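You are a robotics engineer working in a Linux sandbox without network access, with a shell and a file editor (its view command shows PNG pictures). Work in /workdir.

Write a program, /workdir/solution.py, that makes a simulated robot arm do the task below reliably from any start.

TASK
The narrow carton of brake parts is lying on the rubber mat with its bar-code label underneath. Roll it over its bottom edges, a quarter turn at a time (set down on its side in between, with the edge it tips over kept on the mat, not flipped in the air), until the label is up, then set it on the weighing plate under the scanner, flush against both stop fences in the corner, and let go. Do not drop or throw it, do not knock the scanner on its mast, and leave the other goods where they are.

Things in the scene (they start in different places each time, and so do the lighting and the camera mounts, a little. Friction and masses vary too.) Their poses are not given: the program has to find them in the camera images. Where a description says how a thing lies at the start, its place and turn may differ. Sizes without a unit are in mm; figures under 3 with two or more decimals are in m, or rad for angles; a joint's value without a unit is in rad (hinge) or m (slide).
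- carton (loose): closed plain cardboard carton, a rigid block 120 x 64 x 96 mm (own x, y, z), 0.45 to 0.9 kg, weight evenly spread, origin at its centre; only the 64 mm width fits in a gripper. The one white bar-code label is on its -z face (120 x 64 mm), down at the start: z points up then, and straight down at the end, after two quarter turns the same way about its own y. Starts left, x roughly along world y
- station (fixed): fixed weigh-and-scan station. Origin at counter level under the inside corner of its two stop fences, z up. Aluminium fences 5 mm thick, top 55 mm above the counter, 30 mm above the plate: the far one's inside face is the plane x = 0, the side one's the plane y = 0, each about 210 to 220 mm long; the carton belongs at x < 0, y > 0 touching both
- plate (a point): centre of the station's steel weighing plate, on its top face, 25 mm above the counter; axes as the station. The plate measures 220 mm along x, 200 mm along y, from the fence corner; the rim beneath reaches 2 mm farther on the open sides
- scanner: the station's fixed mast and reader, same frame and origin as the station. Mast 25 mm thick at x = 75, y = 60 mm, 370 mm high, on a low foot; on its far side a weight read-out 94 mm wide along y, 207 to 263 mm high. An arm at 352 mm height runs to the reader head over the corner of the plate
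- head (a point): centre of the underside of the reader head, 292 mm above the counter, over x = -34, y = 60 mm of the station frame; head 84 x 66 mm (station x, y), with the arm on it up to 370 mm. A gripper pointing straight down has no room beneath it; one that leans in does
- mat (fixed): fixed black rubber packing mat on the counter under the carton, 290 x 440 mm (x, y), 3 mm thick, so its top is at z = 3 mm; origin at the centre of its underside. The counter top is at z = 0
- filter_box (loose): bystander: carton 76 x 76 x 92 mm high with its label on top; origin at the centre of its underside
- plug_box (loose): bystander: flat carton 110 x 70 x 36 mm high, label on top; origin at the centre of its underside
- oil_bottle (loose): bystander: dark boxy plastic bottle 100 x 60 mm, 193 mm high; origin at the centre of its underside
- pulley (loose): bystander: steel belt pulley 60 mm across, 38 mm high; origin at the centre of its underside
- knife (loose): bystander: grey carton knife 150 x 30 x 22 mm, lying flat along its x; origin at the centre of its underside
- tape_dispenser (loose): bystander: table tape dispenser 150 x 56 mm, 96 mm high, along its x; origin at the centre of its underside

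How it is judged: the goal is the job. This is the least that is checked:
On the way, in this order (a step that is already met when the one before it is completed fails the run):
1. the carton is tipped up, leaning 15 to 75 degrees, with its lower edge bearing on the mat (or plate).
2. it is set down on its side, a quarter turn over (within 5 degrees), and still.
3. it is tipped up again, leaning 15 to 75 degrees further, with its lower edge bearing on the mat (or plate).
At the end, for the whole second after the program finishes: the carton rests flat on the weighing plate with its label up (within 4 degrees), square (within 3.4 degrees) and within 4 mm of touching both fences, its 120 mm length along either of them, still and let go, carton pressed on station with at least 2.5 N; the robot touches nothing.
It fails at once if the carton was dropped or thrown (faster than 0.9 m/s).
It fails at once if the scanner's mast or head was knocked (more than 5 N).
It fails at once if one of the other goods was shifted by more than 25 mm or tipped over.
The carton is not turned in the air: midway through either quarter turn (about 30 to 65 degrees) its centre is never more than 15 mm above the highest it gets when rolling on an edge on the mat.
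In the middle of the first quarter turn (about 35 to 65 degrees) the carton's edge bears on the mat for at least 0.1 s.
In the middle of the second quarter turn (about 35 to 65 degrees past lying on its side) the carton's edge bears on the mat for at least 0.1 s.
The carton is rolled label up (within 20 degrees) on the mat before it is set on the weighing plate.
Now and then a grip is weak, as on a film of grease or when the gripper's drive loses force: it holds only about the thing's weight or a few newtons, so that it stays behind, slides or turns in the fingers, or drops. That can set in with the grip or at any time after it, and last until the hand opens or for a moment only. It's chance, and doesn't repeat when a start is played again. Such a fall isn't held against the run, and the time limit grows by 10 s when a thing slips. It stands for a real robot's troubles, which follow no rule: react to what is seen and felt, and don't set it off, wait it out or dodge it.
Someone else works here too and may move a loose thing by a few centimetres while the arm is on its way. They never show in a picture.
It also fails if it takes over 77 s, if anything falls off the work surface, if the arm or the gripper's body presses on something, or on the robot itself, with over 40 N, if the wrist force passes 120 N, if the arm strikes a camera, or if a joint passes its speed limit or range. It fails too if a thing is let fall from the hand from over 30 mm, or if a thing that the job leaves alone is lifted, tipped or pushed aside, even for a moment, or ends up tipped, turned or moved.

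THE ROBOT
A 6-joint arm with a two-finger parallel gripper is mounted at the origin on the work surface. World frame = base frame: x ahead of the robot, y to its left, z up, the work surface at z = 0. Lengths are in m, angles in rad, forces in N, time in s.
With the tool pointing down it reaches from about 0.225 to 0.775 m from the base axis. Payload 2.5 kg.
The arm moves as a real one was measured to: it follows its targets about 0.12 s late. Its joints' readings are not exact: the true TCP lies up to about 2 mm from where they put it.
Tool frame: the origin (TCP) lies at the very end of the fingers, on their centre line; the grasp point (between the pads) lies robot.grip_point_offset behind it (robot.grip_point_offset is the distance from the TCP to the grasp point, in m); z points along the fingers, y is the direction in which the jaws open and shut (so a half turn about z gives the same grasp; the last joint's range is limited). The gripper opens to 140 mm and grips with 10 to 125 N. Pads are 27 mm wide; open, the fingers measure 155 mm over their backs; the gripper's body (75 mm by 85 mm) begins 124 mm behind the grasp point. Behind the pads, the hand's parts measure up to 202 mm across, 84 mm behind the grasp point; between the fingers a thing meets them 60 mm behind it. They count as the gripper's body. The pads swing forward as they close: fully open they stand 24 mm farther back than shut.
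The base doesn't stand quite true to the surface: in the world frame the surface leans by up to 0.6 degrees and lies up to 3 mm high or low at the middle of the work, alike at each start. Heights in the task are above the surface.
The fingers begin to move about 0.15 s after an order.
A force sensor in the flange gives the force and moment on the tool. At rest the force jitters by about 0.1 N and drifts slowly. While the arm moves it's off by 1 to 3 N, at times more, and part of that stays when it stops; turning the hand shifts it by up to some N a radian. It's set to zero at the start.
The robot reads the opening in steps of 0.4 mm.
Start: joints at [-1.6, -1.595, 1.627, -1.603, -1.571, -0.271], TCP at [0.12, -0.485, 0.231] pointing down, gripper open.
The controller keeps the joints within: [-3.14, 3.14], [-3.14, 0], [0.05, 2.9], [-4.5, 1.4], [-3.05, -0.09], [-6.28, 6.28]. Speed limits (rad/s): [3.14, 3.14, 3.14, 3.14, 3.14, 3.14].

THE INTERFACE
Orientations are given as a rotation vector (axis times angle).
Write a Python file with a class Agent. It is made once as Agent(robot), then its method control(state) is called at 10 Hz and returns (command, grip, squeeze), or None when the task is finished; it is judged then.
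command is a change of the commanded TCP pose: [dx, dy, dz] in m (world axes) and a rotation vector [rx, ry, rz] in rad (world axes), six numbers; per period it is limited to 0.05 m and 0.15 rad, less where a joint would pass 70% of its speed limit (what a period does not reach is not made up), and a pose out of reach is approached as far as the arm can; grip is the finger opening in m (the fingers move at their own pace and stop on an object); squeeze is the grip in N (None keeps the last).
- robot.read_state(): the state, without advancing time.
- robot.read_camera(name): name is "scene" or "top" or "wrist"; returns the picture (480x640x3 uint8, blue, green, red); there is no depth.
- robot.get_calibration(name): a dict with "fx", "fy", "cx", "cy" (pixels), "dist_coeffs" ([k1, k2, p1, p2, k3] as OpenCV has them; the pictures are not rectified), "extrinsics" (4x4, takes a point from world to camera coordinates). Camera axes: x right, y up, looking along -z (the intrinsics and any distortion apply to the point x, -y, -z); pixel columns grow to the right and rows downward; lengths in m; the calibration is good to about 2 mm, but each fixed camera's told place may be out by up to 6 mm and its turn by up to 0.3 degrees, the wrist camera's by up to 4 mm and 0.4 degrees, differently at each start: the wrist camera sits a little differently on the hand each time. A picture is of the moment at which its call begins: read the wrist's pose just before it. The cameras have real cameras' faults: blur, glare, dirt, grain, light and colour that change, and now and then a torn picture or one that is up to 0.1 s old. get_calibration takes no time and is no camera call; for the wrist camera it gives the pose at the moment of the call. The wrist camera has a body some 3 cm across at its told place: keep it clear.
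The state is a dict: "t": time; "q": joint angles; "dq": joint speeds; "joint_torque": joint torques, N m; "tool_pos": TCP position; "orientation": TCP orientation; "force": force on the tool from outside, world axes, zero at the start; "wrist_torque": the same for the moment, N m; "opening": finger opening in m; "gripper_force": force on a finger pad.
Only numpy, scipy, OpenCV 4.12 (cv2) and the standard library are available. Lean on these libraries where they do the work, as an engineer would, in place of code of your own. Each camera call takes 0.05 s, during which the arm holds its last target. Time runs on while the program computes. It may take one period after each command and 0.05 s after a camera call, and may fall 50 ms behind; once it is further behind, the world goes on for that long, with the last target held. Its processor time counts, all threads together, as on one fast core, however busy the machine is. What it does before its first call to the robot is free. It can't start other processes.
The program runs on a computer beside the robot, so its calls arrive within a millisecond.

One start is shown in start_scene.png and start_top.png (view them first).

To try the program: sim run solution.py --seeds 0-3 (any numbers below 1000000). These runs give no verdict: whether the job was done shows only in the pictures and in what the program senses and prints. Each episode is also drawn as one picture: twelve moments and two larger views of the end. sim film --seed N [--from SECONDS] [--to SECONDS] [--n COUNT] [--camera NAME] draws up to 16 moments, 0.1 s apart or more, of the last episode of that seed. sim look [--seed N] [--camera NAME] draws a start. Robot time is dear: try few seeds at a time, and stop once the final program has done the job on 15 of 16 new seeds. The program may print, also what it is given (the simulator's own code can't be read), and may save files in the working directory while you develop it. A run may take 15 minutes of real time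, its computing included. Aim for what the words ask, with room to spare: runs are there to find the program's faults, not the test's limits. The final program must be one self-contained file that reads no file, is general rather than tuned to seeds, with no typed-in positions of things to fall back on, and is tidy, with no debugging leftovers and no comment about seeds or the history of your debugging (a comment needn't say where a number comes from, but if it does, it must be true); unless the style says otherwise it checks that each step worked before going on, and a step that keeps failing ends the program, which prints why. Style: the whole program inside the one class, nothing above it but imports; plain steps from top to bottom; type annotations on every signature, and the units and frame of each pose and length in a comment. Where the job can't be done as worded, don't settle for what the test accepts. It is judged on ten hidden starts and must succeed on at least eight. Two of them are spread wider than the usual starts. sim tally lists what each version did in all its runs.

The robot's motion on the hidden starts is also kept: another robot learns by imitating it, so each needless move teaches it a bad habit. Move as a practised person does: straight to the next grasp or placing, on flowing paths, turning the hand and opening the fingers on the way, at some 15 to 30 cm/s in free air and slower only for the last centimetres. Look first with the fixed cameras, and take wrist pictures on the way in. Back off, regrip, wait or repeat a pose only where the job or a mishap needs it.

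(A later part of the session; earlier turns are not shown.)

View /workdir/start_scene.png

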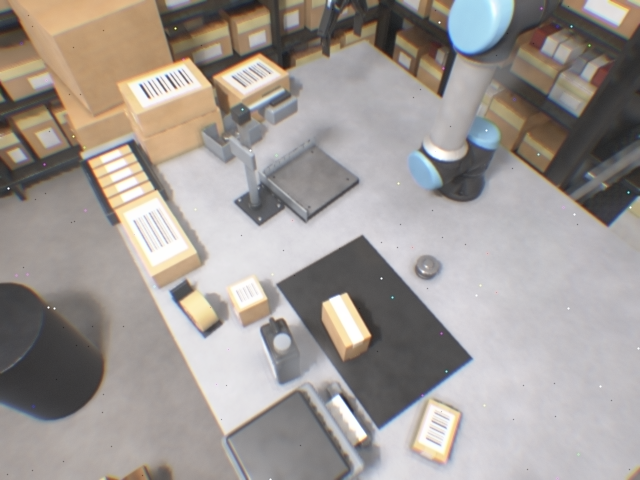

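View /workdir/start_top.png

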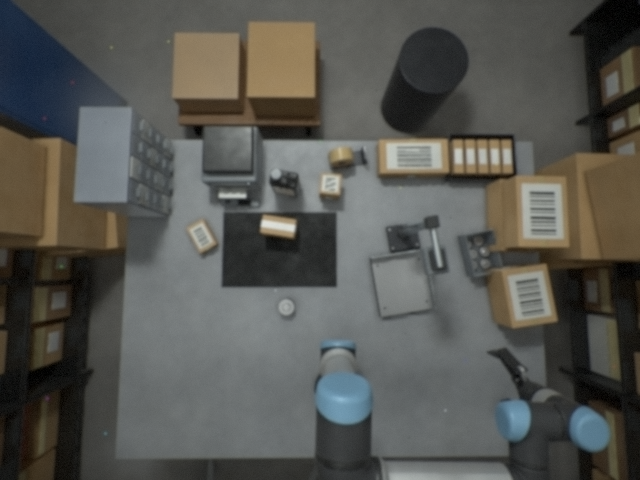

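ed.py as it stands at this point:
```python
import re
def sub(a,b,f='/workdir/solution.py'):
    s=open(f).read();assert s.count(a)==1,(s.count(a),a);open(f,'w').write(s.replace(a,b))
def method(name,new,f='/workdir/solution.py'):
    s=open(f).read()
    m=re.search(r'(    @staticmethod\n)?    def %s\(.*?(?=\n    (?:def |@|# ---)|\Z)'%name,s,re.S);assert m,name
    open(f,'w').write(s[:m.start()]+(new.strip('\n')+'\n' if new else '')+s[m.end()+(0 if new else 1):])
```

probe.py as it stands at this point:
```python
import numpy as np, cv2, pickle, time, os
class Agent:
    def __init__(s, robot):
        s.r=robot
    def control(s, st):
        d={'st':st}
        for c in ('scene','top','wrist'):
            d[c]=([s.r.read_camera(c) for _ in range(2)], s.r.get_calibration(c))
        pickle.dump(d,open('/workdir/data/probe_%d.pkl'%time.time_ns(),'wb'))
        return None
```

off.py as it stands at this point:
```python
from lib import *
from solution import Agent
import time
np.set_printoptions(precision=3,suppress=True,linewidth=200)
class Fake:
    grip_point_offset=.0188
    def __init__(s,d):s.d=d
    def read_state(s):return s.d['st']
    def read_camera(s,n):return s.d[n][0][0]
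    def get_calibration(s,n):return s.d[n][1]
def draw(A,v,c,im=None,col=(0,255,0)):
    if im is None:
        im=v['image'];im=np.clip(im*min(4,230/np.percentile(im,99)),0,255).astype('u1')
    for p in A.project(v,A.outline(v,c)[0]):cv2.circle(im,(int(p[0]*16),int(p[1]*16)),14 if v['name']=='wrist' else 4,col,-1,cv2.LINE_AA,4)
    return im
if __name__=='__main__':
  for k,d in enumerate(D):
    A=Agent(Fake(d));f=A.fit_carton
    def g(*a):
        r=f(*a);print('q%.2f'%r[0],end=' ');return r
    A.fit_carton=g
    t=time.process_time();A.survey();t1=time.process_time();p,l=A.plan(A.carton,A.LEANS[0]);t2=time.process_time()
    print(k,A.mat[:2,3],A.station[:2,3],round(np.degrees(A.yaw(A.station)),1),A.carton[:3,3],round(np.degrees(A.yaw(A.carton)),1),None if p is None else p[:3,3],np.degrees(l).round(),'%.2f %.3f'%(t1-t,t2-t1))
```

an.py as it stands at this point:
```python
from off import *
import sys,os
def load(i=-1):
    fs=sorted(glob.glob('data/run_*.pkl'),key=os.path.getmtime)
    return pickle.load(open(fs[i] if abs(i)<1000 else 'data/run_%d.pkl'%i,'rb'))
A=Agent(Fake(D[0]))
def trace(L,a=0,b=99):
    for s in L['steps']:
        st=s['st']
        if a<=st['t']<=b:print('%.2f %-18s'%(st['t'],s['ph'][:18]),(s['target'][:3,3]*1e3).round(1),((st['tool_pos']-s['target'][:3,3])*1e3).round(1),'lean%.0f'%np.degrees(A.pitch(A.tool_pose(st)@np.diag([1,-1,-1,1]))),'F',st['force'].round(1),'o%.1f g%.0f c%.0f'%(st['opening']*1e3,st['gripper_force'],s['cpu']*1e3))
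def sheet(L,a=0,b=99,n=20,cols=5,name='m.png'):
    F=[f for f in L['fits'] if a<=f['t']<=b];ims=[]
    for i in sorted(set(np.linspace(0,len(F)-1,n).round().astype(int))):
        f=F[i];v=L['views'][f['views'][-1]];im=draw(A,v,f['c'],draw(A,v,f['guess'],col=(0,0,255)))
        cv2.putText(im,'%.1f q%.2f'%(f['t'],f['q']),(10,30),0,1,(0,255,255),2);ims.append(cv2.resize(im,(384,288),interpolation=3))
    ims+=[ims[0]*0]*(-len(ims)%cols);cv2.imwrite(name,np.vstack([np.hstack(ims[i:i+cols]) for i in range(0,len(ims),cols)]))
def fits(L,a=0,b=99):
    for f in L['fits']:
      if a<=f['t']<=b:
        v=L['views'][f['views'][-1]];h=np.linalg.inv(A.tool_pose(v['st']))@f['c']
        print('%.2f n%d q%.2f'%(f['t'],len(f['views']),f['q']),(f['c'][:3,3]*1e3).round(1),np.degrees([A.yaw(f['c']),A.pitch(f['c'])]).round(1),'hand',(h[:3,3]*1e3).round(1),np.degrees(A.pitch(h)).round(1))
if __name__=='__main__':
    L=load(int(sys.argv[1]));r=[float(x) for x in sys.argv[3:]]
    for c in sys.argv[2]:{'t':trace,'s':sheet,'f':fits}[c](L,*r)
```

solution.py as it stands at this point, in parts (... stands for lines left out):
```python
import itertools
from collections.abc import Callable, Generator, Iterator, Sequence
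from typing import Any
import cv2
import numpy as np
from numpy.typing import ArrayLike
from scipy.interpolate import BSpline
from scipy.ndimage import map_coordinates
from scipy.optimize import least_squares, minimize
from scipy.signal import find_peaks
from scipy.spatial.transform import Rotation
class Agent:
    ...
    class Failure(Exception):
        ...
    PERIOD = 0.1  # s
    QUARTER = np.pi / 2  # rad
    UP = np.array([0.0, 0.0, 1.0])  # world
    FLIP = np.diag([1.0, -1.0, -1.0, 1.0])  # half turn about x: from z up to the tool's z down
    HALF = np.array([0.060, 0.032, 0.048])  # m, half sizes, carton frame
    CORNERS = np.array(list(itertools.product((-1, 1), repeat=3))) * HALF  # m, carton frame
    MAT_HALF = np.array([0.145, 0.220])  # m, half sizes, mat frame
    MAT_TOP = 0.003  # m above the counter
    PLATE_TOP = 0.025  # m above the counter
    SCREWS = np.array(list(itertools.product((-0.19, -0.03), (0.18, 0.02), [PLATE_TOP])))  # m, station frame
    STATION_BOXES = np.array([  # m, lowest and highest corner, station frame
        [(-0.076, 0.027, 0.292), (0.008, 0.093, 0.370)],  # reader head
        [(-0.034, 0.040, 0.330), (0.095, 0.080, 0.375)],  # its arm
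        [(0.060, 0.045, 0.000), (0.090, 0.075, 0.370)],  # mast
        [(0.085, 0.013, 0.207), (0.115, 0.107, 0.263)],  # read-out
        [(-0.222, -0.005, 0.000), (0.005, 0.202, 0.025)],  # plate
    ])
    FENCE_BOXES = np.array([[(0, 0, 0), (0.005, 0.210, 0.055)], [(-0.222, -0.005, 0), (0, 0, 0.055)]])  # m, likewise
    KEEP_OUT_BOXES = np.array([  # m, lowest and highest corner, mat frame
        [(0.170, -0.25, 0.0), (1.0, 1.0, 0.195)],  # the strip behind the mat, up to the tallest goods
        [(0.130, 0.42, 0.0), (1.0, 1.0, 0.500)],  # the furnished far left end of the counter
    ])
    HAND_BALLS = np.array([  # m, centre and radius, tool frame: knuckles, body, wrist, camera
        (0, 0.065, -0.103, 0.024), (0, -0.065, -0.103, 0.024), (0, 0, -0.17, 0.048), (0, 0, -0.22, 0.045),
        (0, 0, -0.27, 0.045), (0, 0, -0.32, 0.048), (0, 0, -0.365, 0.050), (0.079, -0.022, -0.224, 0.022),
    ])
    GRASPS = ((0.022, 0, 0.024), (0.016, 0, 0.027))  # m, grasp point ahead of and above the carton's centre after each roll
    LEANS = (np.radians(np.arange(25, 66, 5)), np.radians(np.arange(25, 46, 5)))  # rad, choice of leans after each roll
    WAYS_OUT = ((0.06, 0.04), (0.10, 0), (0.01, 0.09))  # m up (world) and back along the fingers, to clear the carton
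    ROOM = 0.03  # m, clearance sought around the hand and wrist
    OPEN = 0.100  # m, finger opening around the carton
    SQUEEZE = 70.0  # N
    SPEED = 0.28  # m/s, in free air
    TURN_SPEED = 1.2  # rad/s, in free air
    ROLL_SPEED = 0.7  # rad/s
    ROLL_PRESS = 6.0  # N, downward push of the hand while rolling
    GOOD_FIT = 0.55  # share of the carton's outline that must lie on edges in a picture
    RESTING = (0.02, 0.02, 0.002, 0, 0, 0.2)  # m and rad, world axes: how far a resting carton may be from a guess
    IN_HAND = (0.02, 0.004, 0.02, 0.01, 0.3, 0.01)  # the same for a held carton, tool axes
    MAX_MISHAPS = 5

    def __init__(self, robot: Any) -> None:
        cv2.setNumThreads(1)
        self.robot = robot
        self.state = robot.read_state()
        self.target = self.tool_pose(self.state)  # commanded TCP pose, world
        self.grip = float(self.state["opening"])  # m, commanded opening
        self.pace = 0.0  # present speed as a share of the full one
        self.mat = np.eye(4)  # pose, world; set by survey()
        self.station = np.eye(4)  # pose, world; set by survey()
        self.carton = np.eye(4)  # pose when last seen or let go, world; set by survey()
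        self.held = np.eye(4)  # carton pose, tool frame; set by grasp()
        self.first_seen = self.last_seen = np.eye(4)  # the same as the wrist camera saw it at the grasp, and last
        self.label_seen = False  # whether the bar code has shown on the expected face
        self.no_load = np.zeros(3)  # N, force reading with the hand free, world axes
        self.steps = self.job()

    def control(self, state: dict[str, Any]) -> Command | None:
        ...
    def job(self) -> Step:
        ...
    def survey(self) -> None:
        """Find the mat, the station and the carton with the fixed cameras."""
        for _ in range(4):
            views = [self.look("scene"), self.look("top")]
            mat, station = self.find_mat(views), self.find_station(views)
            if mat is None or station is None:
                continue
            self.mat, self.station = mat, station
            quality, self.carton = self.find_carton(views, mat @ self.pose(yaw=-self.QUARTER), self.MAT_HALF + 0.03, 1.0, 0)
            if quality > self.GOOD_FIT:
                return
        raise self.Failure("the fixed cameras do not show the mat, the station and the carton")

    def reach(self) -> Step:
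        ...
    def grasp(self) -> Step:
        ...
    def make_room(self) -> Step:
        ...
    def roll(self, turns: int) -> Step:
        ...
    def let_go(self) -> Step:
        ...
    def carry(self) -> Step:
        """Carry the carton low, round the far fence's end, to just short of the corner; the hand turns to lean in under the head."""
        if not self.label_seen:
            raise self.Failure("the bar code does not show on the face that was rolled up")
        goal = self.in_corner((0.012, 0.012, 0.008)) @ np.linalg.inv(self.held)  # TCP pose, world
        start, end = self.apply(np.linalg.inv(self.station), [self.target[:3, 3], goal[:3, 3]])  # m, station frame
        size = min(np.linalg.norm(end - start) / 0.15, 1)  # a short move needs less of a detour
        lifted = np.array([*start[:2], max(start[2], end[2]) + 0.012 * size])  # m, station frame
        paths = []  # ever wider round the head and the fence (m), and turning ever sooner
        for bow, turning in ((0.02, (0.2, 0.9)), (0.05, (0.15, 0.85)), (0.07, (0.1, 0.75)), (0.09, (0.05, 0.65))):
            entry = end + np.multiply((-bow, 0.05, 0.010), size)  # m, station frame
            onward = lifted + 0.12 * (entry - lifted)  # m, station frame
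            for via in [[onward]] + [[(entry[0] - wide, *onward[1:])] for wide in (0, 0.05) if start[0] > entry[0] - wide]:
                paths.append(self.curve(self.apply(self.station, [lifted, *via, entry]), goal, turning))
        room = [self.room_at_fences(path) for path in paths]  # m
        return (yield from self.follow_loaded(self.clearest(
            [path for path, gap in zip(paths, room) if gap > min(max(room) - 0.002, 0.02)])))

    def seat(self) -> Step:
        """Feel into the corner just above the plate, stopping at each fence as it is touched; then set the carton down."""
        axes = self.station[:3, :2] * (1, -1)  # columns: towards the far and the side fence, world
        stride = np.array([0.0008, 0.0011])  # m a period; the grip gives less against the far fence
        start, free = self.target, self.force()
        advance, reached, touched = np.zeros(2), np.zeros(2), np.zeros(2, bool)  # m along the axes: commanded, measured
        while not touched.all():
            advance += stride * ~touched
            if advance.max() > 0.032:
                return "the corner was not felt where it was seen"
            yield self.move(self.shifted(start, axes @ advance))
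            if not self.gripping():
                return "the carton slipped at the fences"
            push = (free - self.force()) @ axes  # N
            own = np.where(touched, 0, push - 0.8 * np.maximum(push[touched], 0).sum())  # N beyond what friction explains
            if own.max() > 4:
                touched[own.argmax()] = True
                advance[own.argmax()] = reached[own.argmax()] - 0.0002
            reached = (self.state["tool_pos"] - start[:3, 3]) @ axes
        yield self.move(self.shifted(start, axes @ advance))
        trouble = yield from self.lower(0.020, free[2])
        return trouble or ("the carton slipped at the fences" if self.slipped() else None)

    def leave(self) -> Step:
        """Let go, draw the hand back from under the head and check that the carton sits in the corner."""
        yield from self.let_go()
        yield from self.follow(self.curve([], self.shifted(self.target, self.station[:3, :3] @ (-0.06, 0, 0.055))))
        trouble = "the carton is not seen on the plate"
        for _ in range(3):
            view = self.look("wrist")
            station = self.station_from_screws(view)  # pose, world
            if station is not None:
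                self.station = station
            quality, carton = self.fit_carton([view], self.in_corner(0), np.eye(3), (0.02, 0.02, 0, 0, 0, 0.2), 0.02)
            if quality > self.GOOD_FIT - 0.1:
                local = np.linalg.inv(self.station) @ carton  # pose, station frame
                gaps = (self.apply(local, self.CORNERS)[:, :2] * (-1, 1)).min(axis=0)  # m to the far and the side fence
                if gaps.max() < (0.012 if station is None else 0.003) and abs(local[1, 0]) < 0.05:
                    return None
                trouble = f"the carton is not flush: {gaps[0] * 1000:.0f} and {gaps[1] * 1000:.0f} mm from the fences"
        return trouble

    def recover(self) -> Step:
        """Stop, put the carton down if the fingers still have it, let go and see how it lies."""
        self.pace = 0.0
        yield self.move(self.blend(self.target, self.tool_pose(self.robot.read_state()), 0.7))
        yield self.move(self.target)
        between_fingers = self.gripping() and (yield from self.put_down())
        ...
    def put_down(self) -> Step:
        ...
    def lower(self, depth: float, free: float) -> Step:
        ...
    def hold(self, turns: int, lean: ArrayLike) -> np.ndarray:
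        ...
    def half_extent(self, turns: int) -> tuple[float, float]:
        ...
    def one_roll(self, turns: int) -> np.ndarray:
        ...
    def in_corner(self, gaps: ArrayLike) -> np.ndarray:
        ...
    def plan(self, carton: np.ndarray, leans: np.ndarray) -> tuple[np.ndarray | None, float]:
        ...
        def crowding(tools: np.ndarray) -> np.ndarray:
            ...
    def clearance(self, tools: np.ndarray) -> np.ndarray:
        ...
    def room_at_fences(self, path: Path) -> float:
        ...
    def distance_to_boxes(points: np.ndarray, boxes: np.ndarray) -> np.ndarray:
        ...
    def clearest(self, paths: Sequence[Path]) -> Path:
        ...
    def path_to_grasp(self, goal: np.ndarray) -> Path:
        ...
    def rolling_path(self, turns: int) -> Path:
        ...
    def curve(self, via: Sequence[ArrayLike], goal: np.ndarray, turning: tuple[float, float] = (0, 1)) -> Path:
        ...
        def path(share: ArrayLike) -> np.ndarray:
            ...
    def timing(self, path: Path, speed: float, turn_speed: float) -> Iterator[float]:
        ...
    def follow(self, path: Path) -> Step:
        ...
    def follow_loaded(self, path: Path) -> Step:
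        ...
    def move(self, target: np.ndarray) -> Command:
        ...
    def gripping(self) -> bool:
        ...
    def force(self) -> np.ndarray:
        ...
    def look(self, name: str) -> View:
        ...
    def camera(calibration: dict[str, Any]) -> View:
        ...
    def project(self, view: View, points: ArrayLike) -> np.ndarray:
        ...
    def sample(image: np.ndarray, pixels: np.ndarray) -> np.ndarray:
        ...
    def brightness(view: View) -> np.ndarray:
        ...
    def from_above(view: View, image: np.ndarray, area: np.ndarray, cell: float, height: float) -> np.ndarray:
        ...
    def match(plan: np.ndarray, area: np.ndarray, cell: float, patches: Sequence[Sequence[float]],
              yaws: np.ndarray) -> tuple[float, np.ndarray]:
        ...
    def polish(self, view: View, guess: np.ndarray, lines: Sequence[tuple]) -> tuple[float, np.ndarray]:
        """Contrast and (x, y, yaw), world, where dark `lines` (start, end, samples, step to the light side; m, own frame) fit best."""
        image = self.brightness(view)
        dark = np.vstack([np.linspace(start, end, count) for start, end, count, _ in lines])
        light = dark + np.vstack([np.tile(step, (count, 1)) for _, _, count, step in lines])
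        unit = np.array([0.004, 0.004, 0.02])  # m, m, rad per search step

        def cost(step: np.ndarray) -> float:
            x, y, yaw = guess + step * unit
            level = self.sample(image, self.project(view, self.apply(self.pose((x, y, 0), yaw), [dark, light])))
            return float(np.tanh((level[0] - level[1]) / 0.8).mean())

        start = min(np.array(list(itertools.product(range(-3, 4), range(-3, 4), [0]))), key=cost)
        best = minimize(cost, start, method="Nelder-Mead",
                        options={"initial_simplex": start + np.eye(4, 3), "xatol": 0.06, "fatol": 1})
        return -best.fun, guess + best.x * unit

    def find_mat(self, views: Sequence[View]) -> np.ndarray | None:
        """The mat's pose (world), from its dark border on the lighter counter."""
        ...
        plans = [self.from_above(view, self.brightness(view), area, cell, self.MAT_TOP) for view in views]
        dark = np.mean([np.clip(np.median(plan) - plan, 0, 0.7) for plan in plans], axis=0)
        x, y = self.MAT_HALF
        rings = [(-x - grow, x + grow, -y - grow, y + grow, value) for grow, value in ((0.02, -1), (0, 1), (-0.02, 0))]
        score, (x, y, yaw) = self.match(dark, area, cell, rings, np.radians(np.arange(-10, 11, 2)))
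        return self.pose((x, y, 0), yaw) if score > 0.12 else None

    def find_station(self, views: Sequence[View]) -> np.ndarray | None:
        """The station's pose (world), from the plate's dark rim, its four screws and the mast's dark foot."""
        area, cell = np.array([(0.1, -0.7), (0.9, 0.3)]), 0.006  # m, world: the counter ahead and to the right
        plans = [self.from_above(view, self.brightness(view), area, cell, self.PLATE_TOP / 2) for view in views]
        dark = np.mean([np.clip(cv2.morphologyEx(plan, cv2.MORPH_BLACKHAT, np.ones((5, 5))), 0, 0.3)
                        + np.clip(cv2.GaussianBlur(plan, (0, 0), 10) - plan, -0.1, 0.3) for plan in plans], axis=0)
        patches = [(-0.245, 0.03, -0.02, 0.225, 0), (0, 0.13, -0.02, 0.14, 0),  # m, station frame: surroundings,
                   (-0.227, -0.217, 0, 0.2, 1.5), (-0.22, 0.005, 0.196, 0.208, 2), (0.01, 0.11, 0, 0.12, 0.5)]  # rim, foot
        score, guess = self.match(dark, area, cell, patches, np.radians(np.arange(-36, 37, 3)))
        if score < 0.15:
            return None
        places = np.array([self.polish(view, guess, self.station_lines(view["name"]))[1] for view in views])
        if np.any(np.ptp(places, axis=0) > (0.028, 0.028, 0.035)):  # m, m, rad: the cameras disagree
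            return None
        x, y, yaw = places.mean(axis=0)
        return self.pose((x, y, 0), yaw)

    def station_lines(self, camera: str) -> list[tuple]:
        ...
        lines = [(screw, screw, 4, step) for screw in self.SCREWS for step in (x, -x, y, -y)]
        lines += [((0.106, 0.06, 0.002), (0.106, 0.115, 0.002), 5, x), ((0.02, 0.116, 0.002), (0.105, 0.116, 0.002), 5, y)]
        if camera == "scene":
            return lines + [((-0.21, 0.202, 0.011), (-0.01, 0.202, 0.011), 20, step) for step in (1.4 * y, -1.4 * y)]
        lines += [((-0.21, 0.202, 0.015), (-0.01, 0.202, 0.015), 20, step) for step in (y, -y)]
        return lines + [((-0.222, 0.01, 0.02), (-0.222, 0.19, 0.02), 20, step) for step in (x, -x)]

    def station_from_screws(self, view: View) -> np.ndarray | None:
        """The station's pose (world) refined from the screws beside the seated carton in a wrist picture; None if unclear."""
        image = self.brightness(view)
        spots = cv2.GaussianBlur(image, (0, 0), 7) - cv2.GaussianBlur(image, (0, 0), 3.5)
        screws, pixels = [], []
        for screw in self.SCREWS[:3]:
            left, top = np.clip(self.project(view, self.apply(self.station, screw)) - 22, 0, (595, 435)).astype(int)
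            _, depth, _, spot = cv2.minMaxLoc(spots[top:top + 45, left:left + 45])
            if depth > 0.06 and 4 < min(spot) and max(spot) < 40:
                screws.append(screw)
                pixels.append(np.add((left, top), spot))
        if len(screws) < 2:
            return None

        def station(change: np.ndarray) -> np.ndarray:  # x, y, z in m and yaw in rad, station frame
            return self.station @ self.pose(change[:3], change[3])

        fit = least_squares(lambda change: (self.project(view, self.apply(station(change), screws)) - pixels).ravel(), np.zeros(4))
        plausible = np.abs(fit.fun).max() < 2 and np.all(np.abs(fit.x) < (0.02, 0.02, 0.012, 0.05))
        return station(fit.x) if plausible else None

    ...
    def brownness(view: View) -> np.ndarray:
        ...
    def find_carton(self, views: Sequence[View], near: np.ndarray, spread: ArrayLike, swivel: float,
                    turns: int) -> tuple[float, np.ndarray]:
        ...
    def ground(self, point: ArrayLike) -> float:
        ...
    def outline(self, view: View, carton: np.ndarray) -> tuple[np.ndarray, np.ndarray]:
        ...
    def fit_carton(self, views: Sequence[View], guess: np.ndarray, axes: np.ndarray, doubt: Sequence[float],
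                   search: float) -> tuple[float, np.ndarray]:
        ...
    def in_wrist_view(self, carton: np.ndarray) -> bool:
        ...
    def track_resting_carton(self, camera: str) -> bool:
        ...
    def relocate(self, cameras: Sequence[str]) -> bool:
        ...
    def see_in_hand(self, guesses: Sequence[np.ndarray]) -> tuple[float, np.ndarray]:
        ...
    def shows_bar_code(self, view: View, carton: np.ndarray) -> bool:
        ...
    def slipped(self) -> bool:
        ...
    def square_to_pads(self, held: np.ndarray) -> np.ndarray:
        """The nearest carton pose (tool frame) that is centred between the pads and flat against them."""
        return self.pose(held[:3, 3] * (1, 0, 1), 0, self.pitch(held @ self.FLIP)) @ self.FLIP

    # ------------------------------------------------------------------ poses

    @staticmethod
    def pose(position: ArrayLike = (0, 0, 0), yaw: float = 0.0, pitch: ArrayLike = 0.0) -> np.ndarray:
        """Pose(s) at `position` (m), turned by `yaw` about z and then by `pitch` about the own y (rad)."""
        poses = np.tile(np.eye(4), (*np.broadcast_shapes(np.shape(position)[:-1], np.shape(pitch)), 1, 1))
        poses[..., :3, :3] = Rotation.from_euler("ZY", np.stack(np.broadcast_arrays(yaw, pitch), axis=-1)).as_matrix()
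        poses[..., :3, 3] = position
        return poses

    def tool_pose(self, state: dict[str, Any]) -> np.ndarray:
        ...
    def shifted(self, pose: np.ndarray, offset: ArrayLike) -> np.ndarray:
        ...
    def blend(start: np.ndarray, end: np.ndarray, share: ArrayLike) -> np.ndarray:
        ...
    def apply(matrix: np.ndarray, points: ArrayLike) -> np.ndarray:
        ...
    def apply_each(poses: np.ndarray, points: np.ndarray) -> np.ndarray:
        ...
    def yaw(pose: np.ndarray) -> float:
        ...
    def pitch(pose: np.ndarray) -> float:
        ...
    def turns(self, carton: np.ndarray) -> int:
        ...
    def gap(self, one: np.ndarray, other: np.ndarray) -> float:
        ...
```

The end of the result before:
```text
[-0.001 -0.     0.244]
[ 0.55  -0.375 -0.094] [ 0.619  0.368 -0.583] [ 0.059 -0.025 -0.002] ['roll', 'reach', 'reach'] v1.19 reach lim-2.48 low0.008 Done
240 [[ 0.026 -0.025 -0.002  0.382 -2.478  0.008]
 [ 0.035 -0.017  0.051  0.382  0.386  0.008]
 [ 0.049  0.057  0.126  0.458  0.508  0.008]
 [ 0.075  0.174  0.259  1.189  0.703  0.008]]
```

```bash
cd /workdir; cat > inj.txt <<'E'
    def tamper(s, out, st):
        import os
        if not hasattr(s, 'sc'):
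            for k in range(len(SC)):
                try: os.close(os.open('/workdir/data/lock%d' % k, os.O_CREAT | os.O_EXCL)); break
                except FileExistsError: pass
            s.sc = SC[k]; s.on = None; s.over = False; print('scenario', s.sc)
        ph, n, dt, dur, w = s.sc
        if s.on is None and s.phase == ph and sum(e.startswith(ph) for e in s.L['ev']) == n and st['t'] - s.t0 >= dt: s.on = st['t']; print('inject at', round(s.on, 1))
        if s.on is not None and not s.over:
            if out[1] > 0 or st['t'] - s.on > dur: s.over = True
            else: return out[0], w, 10.0
        return out
E
inj(){ rm -f data/lock*; (cat solution.py wrap.txt inj.txt; echo "SC=$1") > dbg2.py; sim run dbg2.py --seeds $2; }; declare -f inj > inj.sh
inj "[('roll',1,1.0,9,.0648),('roll',2,1.7,9,.066),('carry',1,1.0,.35,.072),('carry',1,1.7,9,.0645)]" 14-17
```

```text
seed 14: ran (27.04 s, 0.19 s of it while the program computed)
  peaks (forces smoothed over 0.04 s; joint_speed as a share of its limit): {'wrist_N': 22.27, 'joint_speed': 0.43}
  printed:
    scenario ('carry', 1, 1.0, 0.35, 0.072)
    inject at 15.4
    Mishap at 15.8 s: the carton slipped while carried
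    Done at 25.7 s: the carton is label up in the corner.
    /workdir/data/run_219655099.pkl reach@0.0 grasp@4.8 roll@5.2 let_go@8.3 reach@8.6 grasp@10.8 roll@11.2 carry@14.4 recover@15.8 reach@17.3 grasp@18.8 carry@19.2 seat@21.1 leave@24.6 @25.7
seed 15: ran (28.18 s, 0.23 s of it while the program computed)
  peaks (forces smoothed over 0.04 s; joint_speed as a share of its limit): {'wrist_N': 21.25, 'joint_speed': 0.38}
  printed:
    scenario ('roll', 1, 1.0, 9, 0.0648)
    inject at 7.5
    Mishap at 7.8 s: the carton slipped while rolling
    Done at 26.8 s: the carton is label up in the corner.
    /workdir/data/run_219658389.pkl reach@0.0 grasp@4.7 make_room@5.1 roll@6.5 recover@7.8 reach@8.4 grasp@10.1 roll@10.5 let_go@13.7 reach@13.9 grasp@16.2 roll@16.6 carry@19.7 seat@22.7 leave@25.8 @26.8
seed 16: ran (2.07 s, 0.38 s of it while the program computed)
  peaks (forces smoothed over 0.04 s; joint_speed as a share of its limit): {'wrist_N': 0.02, 'joint_speed': 0.0}
  printed:
    Stopped at 0.0 s: the fixed cameras do not show the mat, the station and the carton
    /workdir/data/run_219597226.pkl 
seed 17: ran (23.55 s, 0.2 s of it while the program computed)
  peaks (forces smoothed over 0.04 s; joint_speed as a share of its limit): {'wrist_N': 16.72, 'joint_speed': 0.43}
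  printed:
    scenario ('roll', 2, 1.7, 9, 0.066)
    inject at 12.8
    Mishap at 13.3 s: the carton slipped while rolling
    Done at 22.2 s: the carton is label up in the corner.
    /workdir/data/run_219647370.pkl reach@0.0 grasp@4.7 roll@5.0 let_go@8.2 reach@8.4 grasp@10.7 roll@11.1 recover@13.3 reach@13.9 grasp@15.0 carry@15.4 seat@18.2 leave@21.1 @22.2
seed 14 drawn, picture: /workdir/pics/film_30_14.png
seed 15 drawn, picture: /workdir/pics/film_30_15.png
seed 17 drawn, picture: /workdir/pics/film_30_17.png
4 run
```

```bash
cd /workdir; python3 - <<'E'
from an import *
L=load(219597226);V=L['views'];print([(f['q'],f['c'][:3,3]) for f in L['fits']])
m,p=A.match,A.polish
def mm(*a):r=m(*a);print('match',r);return r
def pp(*a):r=p(*a);print('polish',r);return r
A.match=mm;A.polish=pp
for i in (0,2):A.find_mat(V[i:i+2]);A.find_station(V[i:i+2])
cv2.imwrite('m.png',np.hstack([V[0]['image'],V[1]['image']]))
E
```

View /workdir/m.png

```text
[]
match (0.3492540717124939, array([0.514, 0.212, 0.   ]))
match (0.20177024602890015, array([ 0.574, -0.346,  0.   ]))
polish (np.float64(0.06356042401215073), array([ 0.562, -0.347, -0.011]))
polish (np.float64(0.11420313283316488), array([ 0.568, -0.366, -0.08 ]))
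match (0.3497239947319031, array([0.514, 0.212, 0.   ]))
match (0.1996416300535202, array([ 0.574, -0.346,  0.   ]))
polish (np.float64(0.06089720273832573), array([ 0.562, -0.348, -0.019]))
polish (np.float64(0.11463675369682205), array([ 0.568, -0.366, -0.082]))
```

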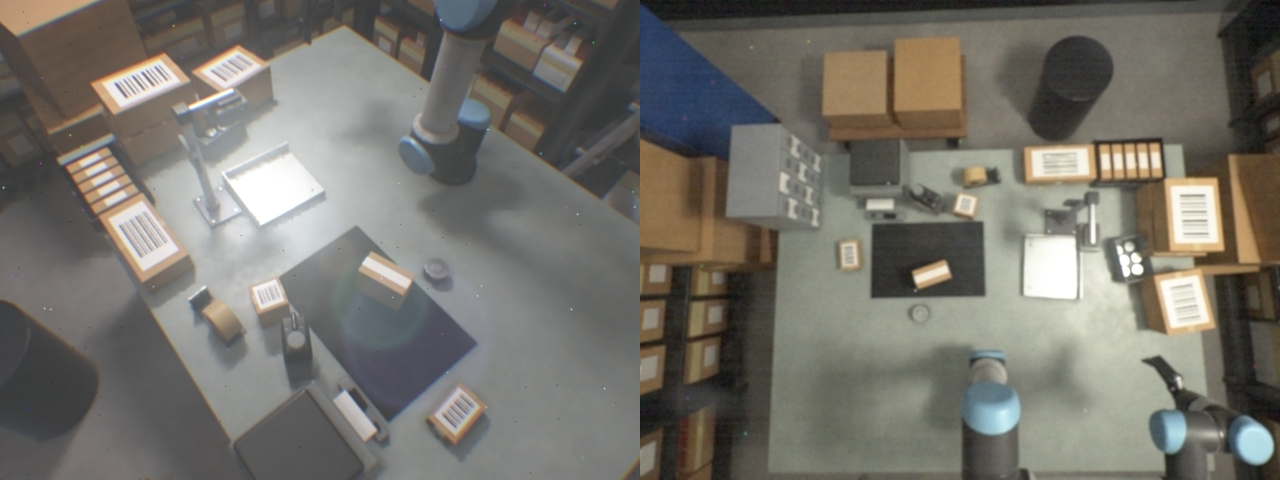

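```bash
cd /workdir; python3 - <<'E'
from ed import *
sub('''        def cost(step: np.ndarray) -> float:
            x, y, yaw = guess + step * unit
            level = self.sample(image, self.project(view, self.apply(self.pose((x, y, 0), yaw), [dark, light])))
            return float(np.tanh((level[0] - level[1]) / 0.8).mean())

        start = min(np.array(list(itertools.product(range(-3, 4), range(-3, 4), [0]))), key=cost)
''','''        def cost(steps: np.ndarray) -> np.ndarray:
            places = guess + steps * unit
            poses = self.pose(places * (1, 1, 0), places[..., 2])
            levels = [self.sample(image, self.project(view, self.apply_each(poses, points))) for points in (dark, light)]
            return np.tanh((levels[0] - levels[1]) / 0.4).mean(axis=-1)

        grid = np.array(list(itertools.product(range(-7, 8), range(-7, 8), range(-4, 5, 2))))
        start = grid[cost(grid).argmin()]
''')
sub("yaw: float = 0.0, pitch","yaw: ArrayLike = 0.0, pitch")
sub("np.shape(position)[:-1], np.shape(pitch))","np.shape(position)[:-1], np.shape(yaw), np.shape(pitch))")
E
cat > t3.py <<'E'
from an import *
import itertools
p=A.polish;rec=[]
def pp(*a):r=p(*a);rec.append((a[1],r));return r
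A.polish=pp;u=np.array([1e3,1e3,57.3])
A.SCREWS=Agent.SCREWS
for i in range(-len(glob.glob('data/run_*')),0):
    L=load(i);V=L['views'];rec.clear();t=time.process_time();S=A.find_station(V[:2]);t=time.process_time()-t
    A.station=L['station'];T=A.station_from_screws(V[-1]) if L['ev'][-2:][:1] and L['ev'][-2].startswith('leave') else None
    ref=np.r_[T[:2,3],A.yaw(T)] if T is not None else rec[1][1][1]
    print(i,'ref' if T is not None else '---',((rec[0][0]-ref)*u).round(),[(round(float(r[0]),2),((r[1]-ref)*u).round(1).tolist()) for _,r in rec],S is not None,round(t,2))
    if T is None:continue
    ts=[s['st']['t'] for s in L['steps'] if s['ph'].startswith('carry')];o=[];A.station=S
    for v in V:
        if ts[-1]-1.6<v['st']['t']<ts[-1]+.2:
            W=A.station_from_screws(v)
            if W is not None:o.append((round(v['st']['t']-ts[-1],1),((np.r_[W[:2,3],A.yaw(W)]-ref)*u).round(1).tolist()))
    print('        wrist',o)
E
python3 t3.py
```

```text
-20 --- [-6.  2. -1.] [(0.55, [-6.6, -2.8, 0.6]), (0.25, [0.0, 0.0, 0.0])] True 0.66
-19 ref [-8. -0. -2.] [(0.61, [3.8, 1.7, -0.2]), (0.22, [-3.7, -4.6, -0.7])] True 0.36
        wrist [(-1.2, [2.0, -0.6, 0.3]), (-0.2, [1.2, 0.8, 0.2])]
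-18 ref [-8. 16.  1.] [(0.51, [3.3, 10.5, -0.3]), (0.21, [-9.6, 14.6, -0.7])] True 0.4
        wrist []
-17 ref [-1. 10. -0.] [(0.57, [0.5, 12.6, 0.3]), (0.21, [2.8, 2.6, 0.2])] True 0.35
        wrist []
-16 --- [-4.  5.  0.] [(0.52, [-0.9, 4.1, 0.2]), (0.25, [0.0, 0.0, 0.0])] True 0.32
-15 --- [-6.  3. -0.] [(0.59, [10.2, 1.7, 0.1]), (0.18, [0.0, 0.0, 0.0])] True 0.3
-14 --- [3. 5. 1.] [(0.58, [4.5, -2.7, 0.2]), (0.21, [0.0, 0.0, 0.0])] True 0.4
-13 --- [-5.  0. -1.] [(0.62, [8.6, -4.1, 0.6]), (0.21, [0.0, 0.0, 0.0])] True 0.38
-12 ref [-9.  3. -1.] [(0.62, [4.8, -1.7, 0.4]), (0.21, [-3.8, 2.4, -0.2])] True 0.35
        wrist [(-1.1, [-6.3, -10.3, -1.8]), (-0.6, [0.2, -1.6, -0.2]), (-0.2, [0.7, 0.9, 0.2])]
-11 ref [-9.  2. -0.] [(0.59, [6.8, 0.8, 0.1]), (0.18, [-3.4, -0.8, -0.0])] True 0.36
        wrist [(-0.8, [3.1, 0.1, 1.4]), (-0.4, [0.9, 0.0, 0.1])]
-10 ref [-9.  3. -1.] [(0.62, [5.3, -1.4, 0.4]), (0.21, [-3.4, 2.7, -0.2])] True 0.35
        wrist [(0.0, [0.9, 1.3, 0.3])]
-9 ref [-8.  6. -1.] [(0.6, [-0.4, 8.2, -0.0]), (0.2, [-6.1, 4.5, -0.3])] True 0.36
        wrist [(-1.2, [2.7, 2.2, 0.3]), (-0.3, [1.6, -0.2, 0.0])]
-8 ref [ 3.  5. -1.] [(0.62, [0.7, 3.9, -0.5]), (0.18, [5.6, 0.9, -0.5])] True 0.34
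        wrist [(-0.3, [2.9, 0.2, 0.2])]
-7 ref [-8.  6.  1.] [(0.58, [-3.0, -3.0, -0.0]), (0.11, [-10.5, 0.0, 0.1])] True 0.3
        wrist [(-0.4, [5.5, 1.3, 1.0])]
-6 ref [ 0. 16.  1.] [(0.48, [8.2, 3.5, 0.0]), (0.24, [-1.5, 11.0, -0.5])] True 0.34
        wrist [(-0.3, [2.0, 0.9, 0.4])]
-5 ref [-7.  4. -1.] [(0.61, [-0.9, -2.1, -0.2]), (0.19, [0.9, 0.8, -0.6])] True 0.31
        wrist [(-0.6, [-0.7, -1.5, -0.2]), (-0.2, [0.3, 0.2, 0.2])]
-4 --- [ 6. 19.  4.] [(0.17, [18.0, 13.8, 1.4]), (0.21, [0.0, 0.0, 0.0])] True 0.32
-3 ref [-7.  8. -0.] [(0.56, [11.7, 3.1, 0.3]), (0.23, [-4.8, 7.5, -0.2])] True 0.35
        wrist [(-0.5, [3.5, -0.1, 0.4])]
-2 ref [-5. 10. -0.] [(0.62, [1.8, 7.6, -0.1]), (0.22, [-7.2, 6.0, 0.1])] True 0.29
        wrist [(-1.4, [1.4, 0.8, 0.1])]
-1 ref [-0. 20.  2.] [(0.52, [1.1, 10.9, 0.1]), (0.23, [-3.0, 13.3, 0.7])] True 0.34
        wrist [(-0.2, [5.5, 1.7, 1.2])]
```

```bash
cd /workdir; python3 - <<'E'
from ed import *
sub('''        score, guess = self.match(dark, area, cell, patches, np.radians(np.arange(-36, 37, 3)))
        if score < 0.15:
            return None
        places = np.array([self.polish(view, guess, self.station_lines(view["name"]))[1] for view in views])
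        if np.any(np.ptp(places, axis=0) > (0.028, 0.028, 0.035)):  # m, m, rad: the cameras disagree
            return None
        x, y, yaw = places.mean(axis=0)
        return self.pose((x, y, 0), yaw)
''','''        _, guess = self.match(dark, area, cell, patches, np.radians(np.arange(-36, 37, 3)))
        contrasts, places = zip(*(self.polish(view, guess, self.station_lines(view["name"])) for view in views))
        trust = np.divide(contrasts, [self.USUAL_CONTRAST[view["name"]] for view in views])  # low under glare
        agree = np.all(np.ptp(places, axis=0) < (0.025, 0.025, 0.03))  # m, m, rad
        both = agree and trust.min() > 0.5
        x, y, yaw = np.mean(places, axis=0) if both else places[trust.argmax()]
        return (self.pose((x, y, 0), yaw), 0.012 if both else 0.018) if trust.max() > (0.25 if agree else 0.55) else None
''')
sub('''    def find_station(self, views: Sequence[View]) -> np.ndarray | None:
        """The station's pose (world), from''','''    def find_station(self, views: Sequence[View]) -> tuple[np.ndarray, float] | None:
        """The station's pose (world) and how far out it may be (m), from''')
sub("    GOOD_FIT =",'''    USUAL_CONTRAST = {"scene": 0.58, "top": 0.21}  # of the station's dark marks, as polish() rates it\n    GOOD_FIT =''')
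sub("self.mat, self.station = mat, station","self.mat, (self.station, self.station_doubt) = mat, station")
sub("""        self.carton = np.eye(4)""","""        self.station_doubt = 0.0  # m that the station's place may be out; set by survey()
        self.carton = np.eye(4)""")
sub("(0.012, 0.012, 0.008)","(self.station_doubt, self.station_doubt, 0.008)")
sub("advance.max() > 0.032","advance.max() > self.station_doubt + 0.024")
method('leave','''
    def leave(self) -> Step:
        """Let go, draw the hand back from under the head and check that the carton sits in the corner."""
        yield from self.let_go()
        felt = self.shifted(self.station, self.carton[:3, 3] - self.in_corner(0)[:3, 3])  # station pose, world
        yield from self.follow(self.curve([], self.shifted(self.target, self.station[:3, :3] @ (-0.06, 0, 0.055))))
        trouble = "the carton is not seen on the plate"
        for _ in range(3):
            view = self.look("wrist")
            seen = self.station_from_screws(view, felt)  # pose, world
            self.station, allowed = (felt, 0.007) if seen is None else (seen, 0.003)  # m
            quality, carton = self.fit_carton([view], self.in_corner(0), np.eye(3), (0.02, 0.02, 0, 0, 0, 0.2), 0.02)
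            if quality > self.GOOD_FIT - 0.1:
                local = np.linalg.inv(self.station) @ carton  # pose, station frame
                gaps = (self.apply(local, self.CORNERS)[:, :2] * (-1, 1)).min(axis=0)  # m to the far and the side fence
                if gaps.max() < allowed and abs(local[1, 0]) < 0.05:
                    return None
                trouble = f"the carton is not flush: {gaps[0] * 1000:.0f} and {gaps[1] * 1000:.0f} mm from the fences"
        return trouble
''')
sub('''view: View) -> np.ndarray | None:
        """The station's pose (world) refined from the screws''','''view: View, guess: np.ndarray) -> np.ndarray | None:
        """The station's pose `guess` (world) refined from the screws''')
sub("self.apply(self.station, screw)","self.apply(guess, screw)")
sub("return self.station @ self.pose(change[:3]","return guess @ self.pose(change[:3]")
E
sed -i "s/range(2)/range(1)/" probe.py; sim run probe.py --seeds 100-127 | tail -1
cat > t4.py <<'E'
from off import *
for k,d in enumerate(D):
    A=Agent(Fake(d));o=[]
    def w(f,fmt):
        def g(*a):r=f(*a);o.append(fmt(r));return r
        return g
    P=[]
    A.match=w(A.match,lambda r:'m%.2f'%r[0]);A.polish=w(A.polish,lambda r:(P.append(r[1]),'p%.2f'%r[0])[1]);A.fit_carton=w(A.fit_carton,lambda r:'q%.2f'%r[0])
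    try:A.survey()
    except A.Failure:print(k,'FAIL',o);continue
    p,l=A.plan(A.carton,A.LEANS[0])
    print(k,*o,((P[0]-P[1])*[1e3,1e3,57.3]).round(1),A.station_doubt,A.mat[:2,3],A.station[:2,3],round(np.degrees(A.yaw(A.station))),A.carton[:2,3],round(np.degrees(A.yaw(A.carton))+90),None if p is None else (p-A.carton)[:2,3],np.degrees(l).round())
E
python3 t4.py
```

```text
28 run
0 m0.39 m0.35 p0.55 p0.25 m0.48 q0.98 q0.98 [-6.7 -2.8  0.7] 0.012 [0.514 0.212] [ 0.583 -0.386] -11 [0.481 0.333] 4 None 45.0
1 m0.48 m0.32 p0.57 p0.21 m0.45 q0.93 q0.93 [-2.4 10.2  0.1] 0.012 [0.52  0.212] [ 0.595 -0.39 ] 1 [0.521 0.345] 16 [-0.001  0.007] 45.0
2 m0.44 m0.27 p0.51 p0.21 m0.56 q1.00 q0.99 [13.3 -4.6  0.1] 0.012 [0.514 0.218] [ 0.609 -0.307] 11 [0.464 0.165] -6 [-0.01   0.113] 45.0
3 m0.52 m0.25 p0.61 p0.22 m0.38 q1.00 q1.00 [7.7 6.3 0.6] 0.012 [0.52  0.206] [ 0.624 -0.263] 2 [0.513 0.197] -5 [-0.033  0.069] 45.0
4 m0.47 m0.30 p0.58 p0.21 m0.48 q0.95 q0.95 [ 4.6 -2.4  0.4] 0.012 [0.514 0.212] [ 0.531 -0.317] -10 [0.423 0.308] -12 [0.011 0.004] 45.0
5 m0.46 m0.29 p0.62 p0.21 m0.59 q0.89 q0.89 [ 8.7 -4.3  0.6] 0.012 [0.514 0.206] [ 0.524 -0.3  ] 7 [0.446 0.288] 11 None 40.0
6 m0.46 m0.30 p0.59 p0.18 m0.58 q0.98 q0.98 [11.4  2.   0.5] 0.012 [0.514 0.212] [ 0.5   -0.252] -3 [0.466 0.349] 0 None 45.0
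7 m0.50 m0.34 p0.52 p0.25 m0.51 q0.98 q0.98 [-1.   3.9  0.1] 0.012 [0.514 0.212] [ 0.577 -0.349] -6 [0.53  0.211] 2 [0.004 0.061] 45.0
8 m0.53 m0.37 p0.40 p0.24 m0.50 q1.00 q1.00 [11.2 -0.2  0.3] 0.012 [0.52  0.212] [ 0.53  -0.352] -1 [0.518 0.237] -6 [0.002 0.035] 45.0
9 m0.39 m0.31 p0.62 p0.18 m0.46 q0.92 q0.89 [-4.3  3.3  0.3] 0.012 [0.514 0.212] [ 0.64  -0.289] -9 [0.422 0.147] 10 [0.012 0.125] 45.0
10 m0.47 m0.35 p0.38 p0.22 m0.50 q1.00 q1.00 [16.3  1.4  0.6] 0.012 [0.52  0.212] [ 0.582 -0.391] 2 [0.466 0.216] -14 [-0.006  0.056] 45.0
11 m0.48 m0.35 p0.53 p0.21 m0.52 q0.99 q0.99 [ 2.1  4.4 -0.2] 0.012 [0.514 0.206] [ 0.594 -0.383] -10 [0.533 0.291] 3 None 45.0
12 m0.47 m0.32 p0.59 p0.19 m0.49 q0.99 q0.99 [-0.3 -3.4  0.7] 0.012 [0.514 0.212] [ 0.631 -0.33 ] -4 [0.441 0.236] 6 [-0.007  0.036] 45.0
13 m0.46 m0.22 p0.53 p0.21 m0.34 q0.99 q0.99 [  0.  -15.6  -0.1] 0.012 [0.52  0.212] [ 0.515 -0.382] 9 [0.561 0.182] 15 [-0.001  0.09 ] 45.0
14 m0.48 m0.35 p0.34 p0.29 m0.54 q1.00 q1.00 [12.2 -3.2  0.8] 0.012 [0.514 0.212] [ 0.576 -0.299] -9 [0.565 0.204] -36 [-0.031  0.108] 65.0
15 m0.41 m0.24 p0.57 p0.26 m0.52 q1.00 q1.00 [ -5.6 -15.2   0.8] 0.012 [0.514 0.212] [ 0.542 -0.313] 0 [0.523 0.18 ] -17 [-0.009  0.092] 45.0
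16 m0.55 m0.31 p0.58 p0.24 m0.53 q1.00 q1.00 [ 3.7 -0.1  0.2] 0.012 [0.514 0.206] [ 0.581 -0.344] 9 [0.584 0.32 ] 2 [-0.03   0.006] 45.0
17 m0.47 m0.33 p0.58 p0.23 m0.47 q0.96 q0.54 [8.2 8.  0.1] 0.012 [0.52  0.206] [ 0.591 -0.394] 11 [0.494 0.341] 31 [0.006 0.005] 45.0
18 m0.48 m0.31 p0.60 p0.19 m0.47 q0.99 q0.99 [-2.5 -0.8 -0.1] 0.012 [0.508 0.212] [ 0.643 -0.296] -3 [0.572 0.194] -11 [-0.024  0.078] 45.0
19 m0.40 m0.26 p0.35 p0.19 m0.45 q0.95 q0.92 [ 7.7 15.4  0. ] 0.012 [0.514 0.218] [ 0.612 -0.364] -10 [0.435 0.153] 22 [-0.001  0.125] 45.0
20 m0.39 m0.28 p0.47 p0.16 m0.47 q0.95 q0.96 [14.3  3.2 -0.6] 0.012 [0.508 0.212] [ 0.529 -0.384] -3 [0.433 0.347] 15 None 45.0
21 m0.46 m0.33 p0.41 p0.24 m0.43 q1.00 q0.99 [6.4 8.7 0.7] 0.012 [0.514 0.206] [ 0.603 -0.298] 4 [0.58  0.153] 20 [-0.026  0.113] 45.0
22 m0.47 m0.23 p0.53 p0.22 m0.47 q0.97 q0.97 [ 5.6 -9.7 -0.1] 0.012 [0.52  0.212] [ 0.504 -0.319] 9 [0.526 0.362] 0 None 45.0
23 m0.47 m0.27 p0.60 p0.19 m0.50 q1.00 q1.00 [-3.1 -3.6  0.2] 0.012 [0.52  0.212] [ 0.542 -0.282] -9 [0.565 0.281] -2 [-0.025  0.011] 45.0
24 m0.44 m0.31 p0.56 p0.27 m0.50 q1.00 q1.00 [ 8.3 13.1  0.4] 0.012 [0.514 0.206] [ 0.628 -0.329] 5 [0.531 0.264] -21 None 45.0
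25 m0.35 m0.27 p0.57 p0.17 m0.60 q0.92 q0.92 [10.9 -9.5  0.2] 0.012 [0.52  0.206] [ 0.548 -0.352] -5 [0.573 0.327] 11 [-0.013 -0.001] 45.0
26 m0.31 m0.29 p0.56 p0.18 m0.64 q0.94 q0.94 [ 5.7 -3.4  0. ] 0.012 [0.514 0.212] [ 0.571 -0.374] -5 [0.423 0.15 ] -8 [0.011 0.122] 45.0
27 m0.48 m0.37 p0.60 p0.29 m0.46 q1.00 q1.00 [ 4.3 -6.8  0. ] 0.012 [0.514 0.212] [ 0.581 -0.344] -3 [0.599 0.204] -2 [-0.045  0.068] 45.0
28 m0.40 m0.31 p0.46 p0.18 m0.45 q0.93 q0.93 [3.6 0.  0.8] 0.012 [0.514 0.212] [ 0.525 -0.318] -6 [0.515 0.219] -4 [-0.001  0.053] 45.0
29 m0.37 m0.24 p0.54 p0.18 m0.57 q0.99 q1.00 [  1.8 -13.7  -0. ] 0.012 [0.514 0.212] [ 0.609 -0.366] 10 [0.535 0.232] -12 [-0.001  0.04 ] 45.0
30 m0.48 m0.34 p0.57 p0.20 m0.54 q1.00 q1.00 [2.5 3.7 0. ] 0.012 [0.514 0.206] [ 0.602 -0.352] 3 [0.437 0.197] -23 [-0.003  0.069] 45.0
31 m0.41 m0.28 p0.50 p0.24 m0.50 q1.00 q1.00 [ 9.3 14.3  0.4] 0.012 [0.514 0.212] [ 0.52  -0.379] 2 [0.43  0.255] 9 None 45.0
32 m0.47 m0.27 p0.41 p0.25 m0.55 q0.99 q1.00 [13.6  7.2  0.5] 0.012 [0.514 0.212] [ 0.568 -0.321] -7 [0.542 0.243] -40 [-0.008  0.049] 65.0
33 m0.39 m0.19 p0.30 p0.19 m0.56 q1.00 q1.00 [-2.6 -5.2 -0. ] 0.012 [0.514 0.212] [ 0.524 -0.293] -7 [0.553 0.259] -14 None 45.0
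34 m0.32 m0.27 p0.37 p0.21 m0.51 q0.99 q1.00 [2.3 8.3 1.1] 0.012 [0.526 0.218] [ 0.57  -0.343] 5 [0.591 0.354] 19 [-0.025  0.004] 45.0
35 m0.32 m0.29 p0.65 p0.16 m0.67 q0.98 q0.98 [ 5.3 -3.8  0. ] 0.012 [0.514 0.206] [ 0.626 -0.286] -8 [0.453 0.193] 13 [0.001 0.073] 45.0
36 m0.49 m0.30 p0.58 p0.23 m0.50 q1.00 q1.00 [ 3.8  8.8 -0.7] 0.012 [0.514 0.218] [ 0.576 -0.335] 11 [0.532 0.198] -6 [0.002 0.08 ] 45.0
37 m0.43 m0.24 p0.54 p0.17 m0.54 q1.00 q1.00 [-2.2 -5.1 -0.2] 0.012 [0.514 0.212] [ 0.576 -0.268] 5 [0.59  0.254] -1 [-0.036  0.038] 45.0
```

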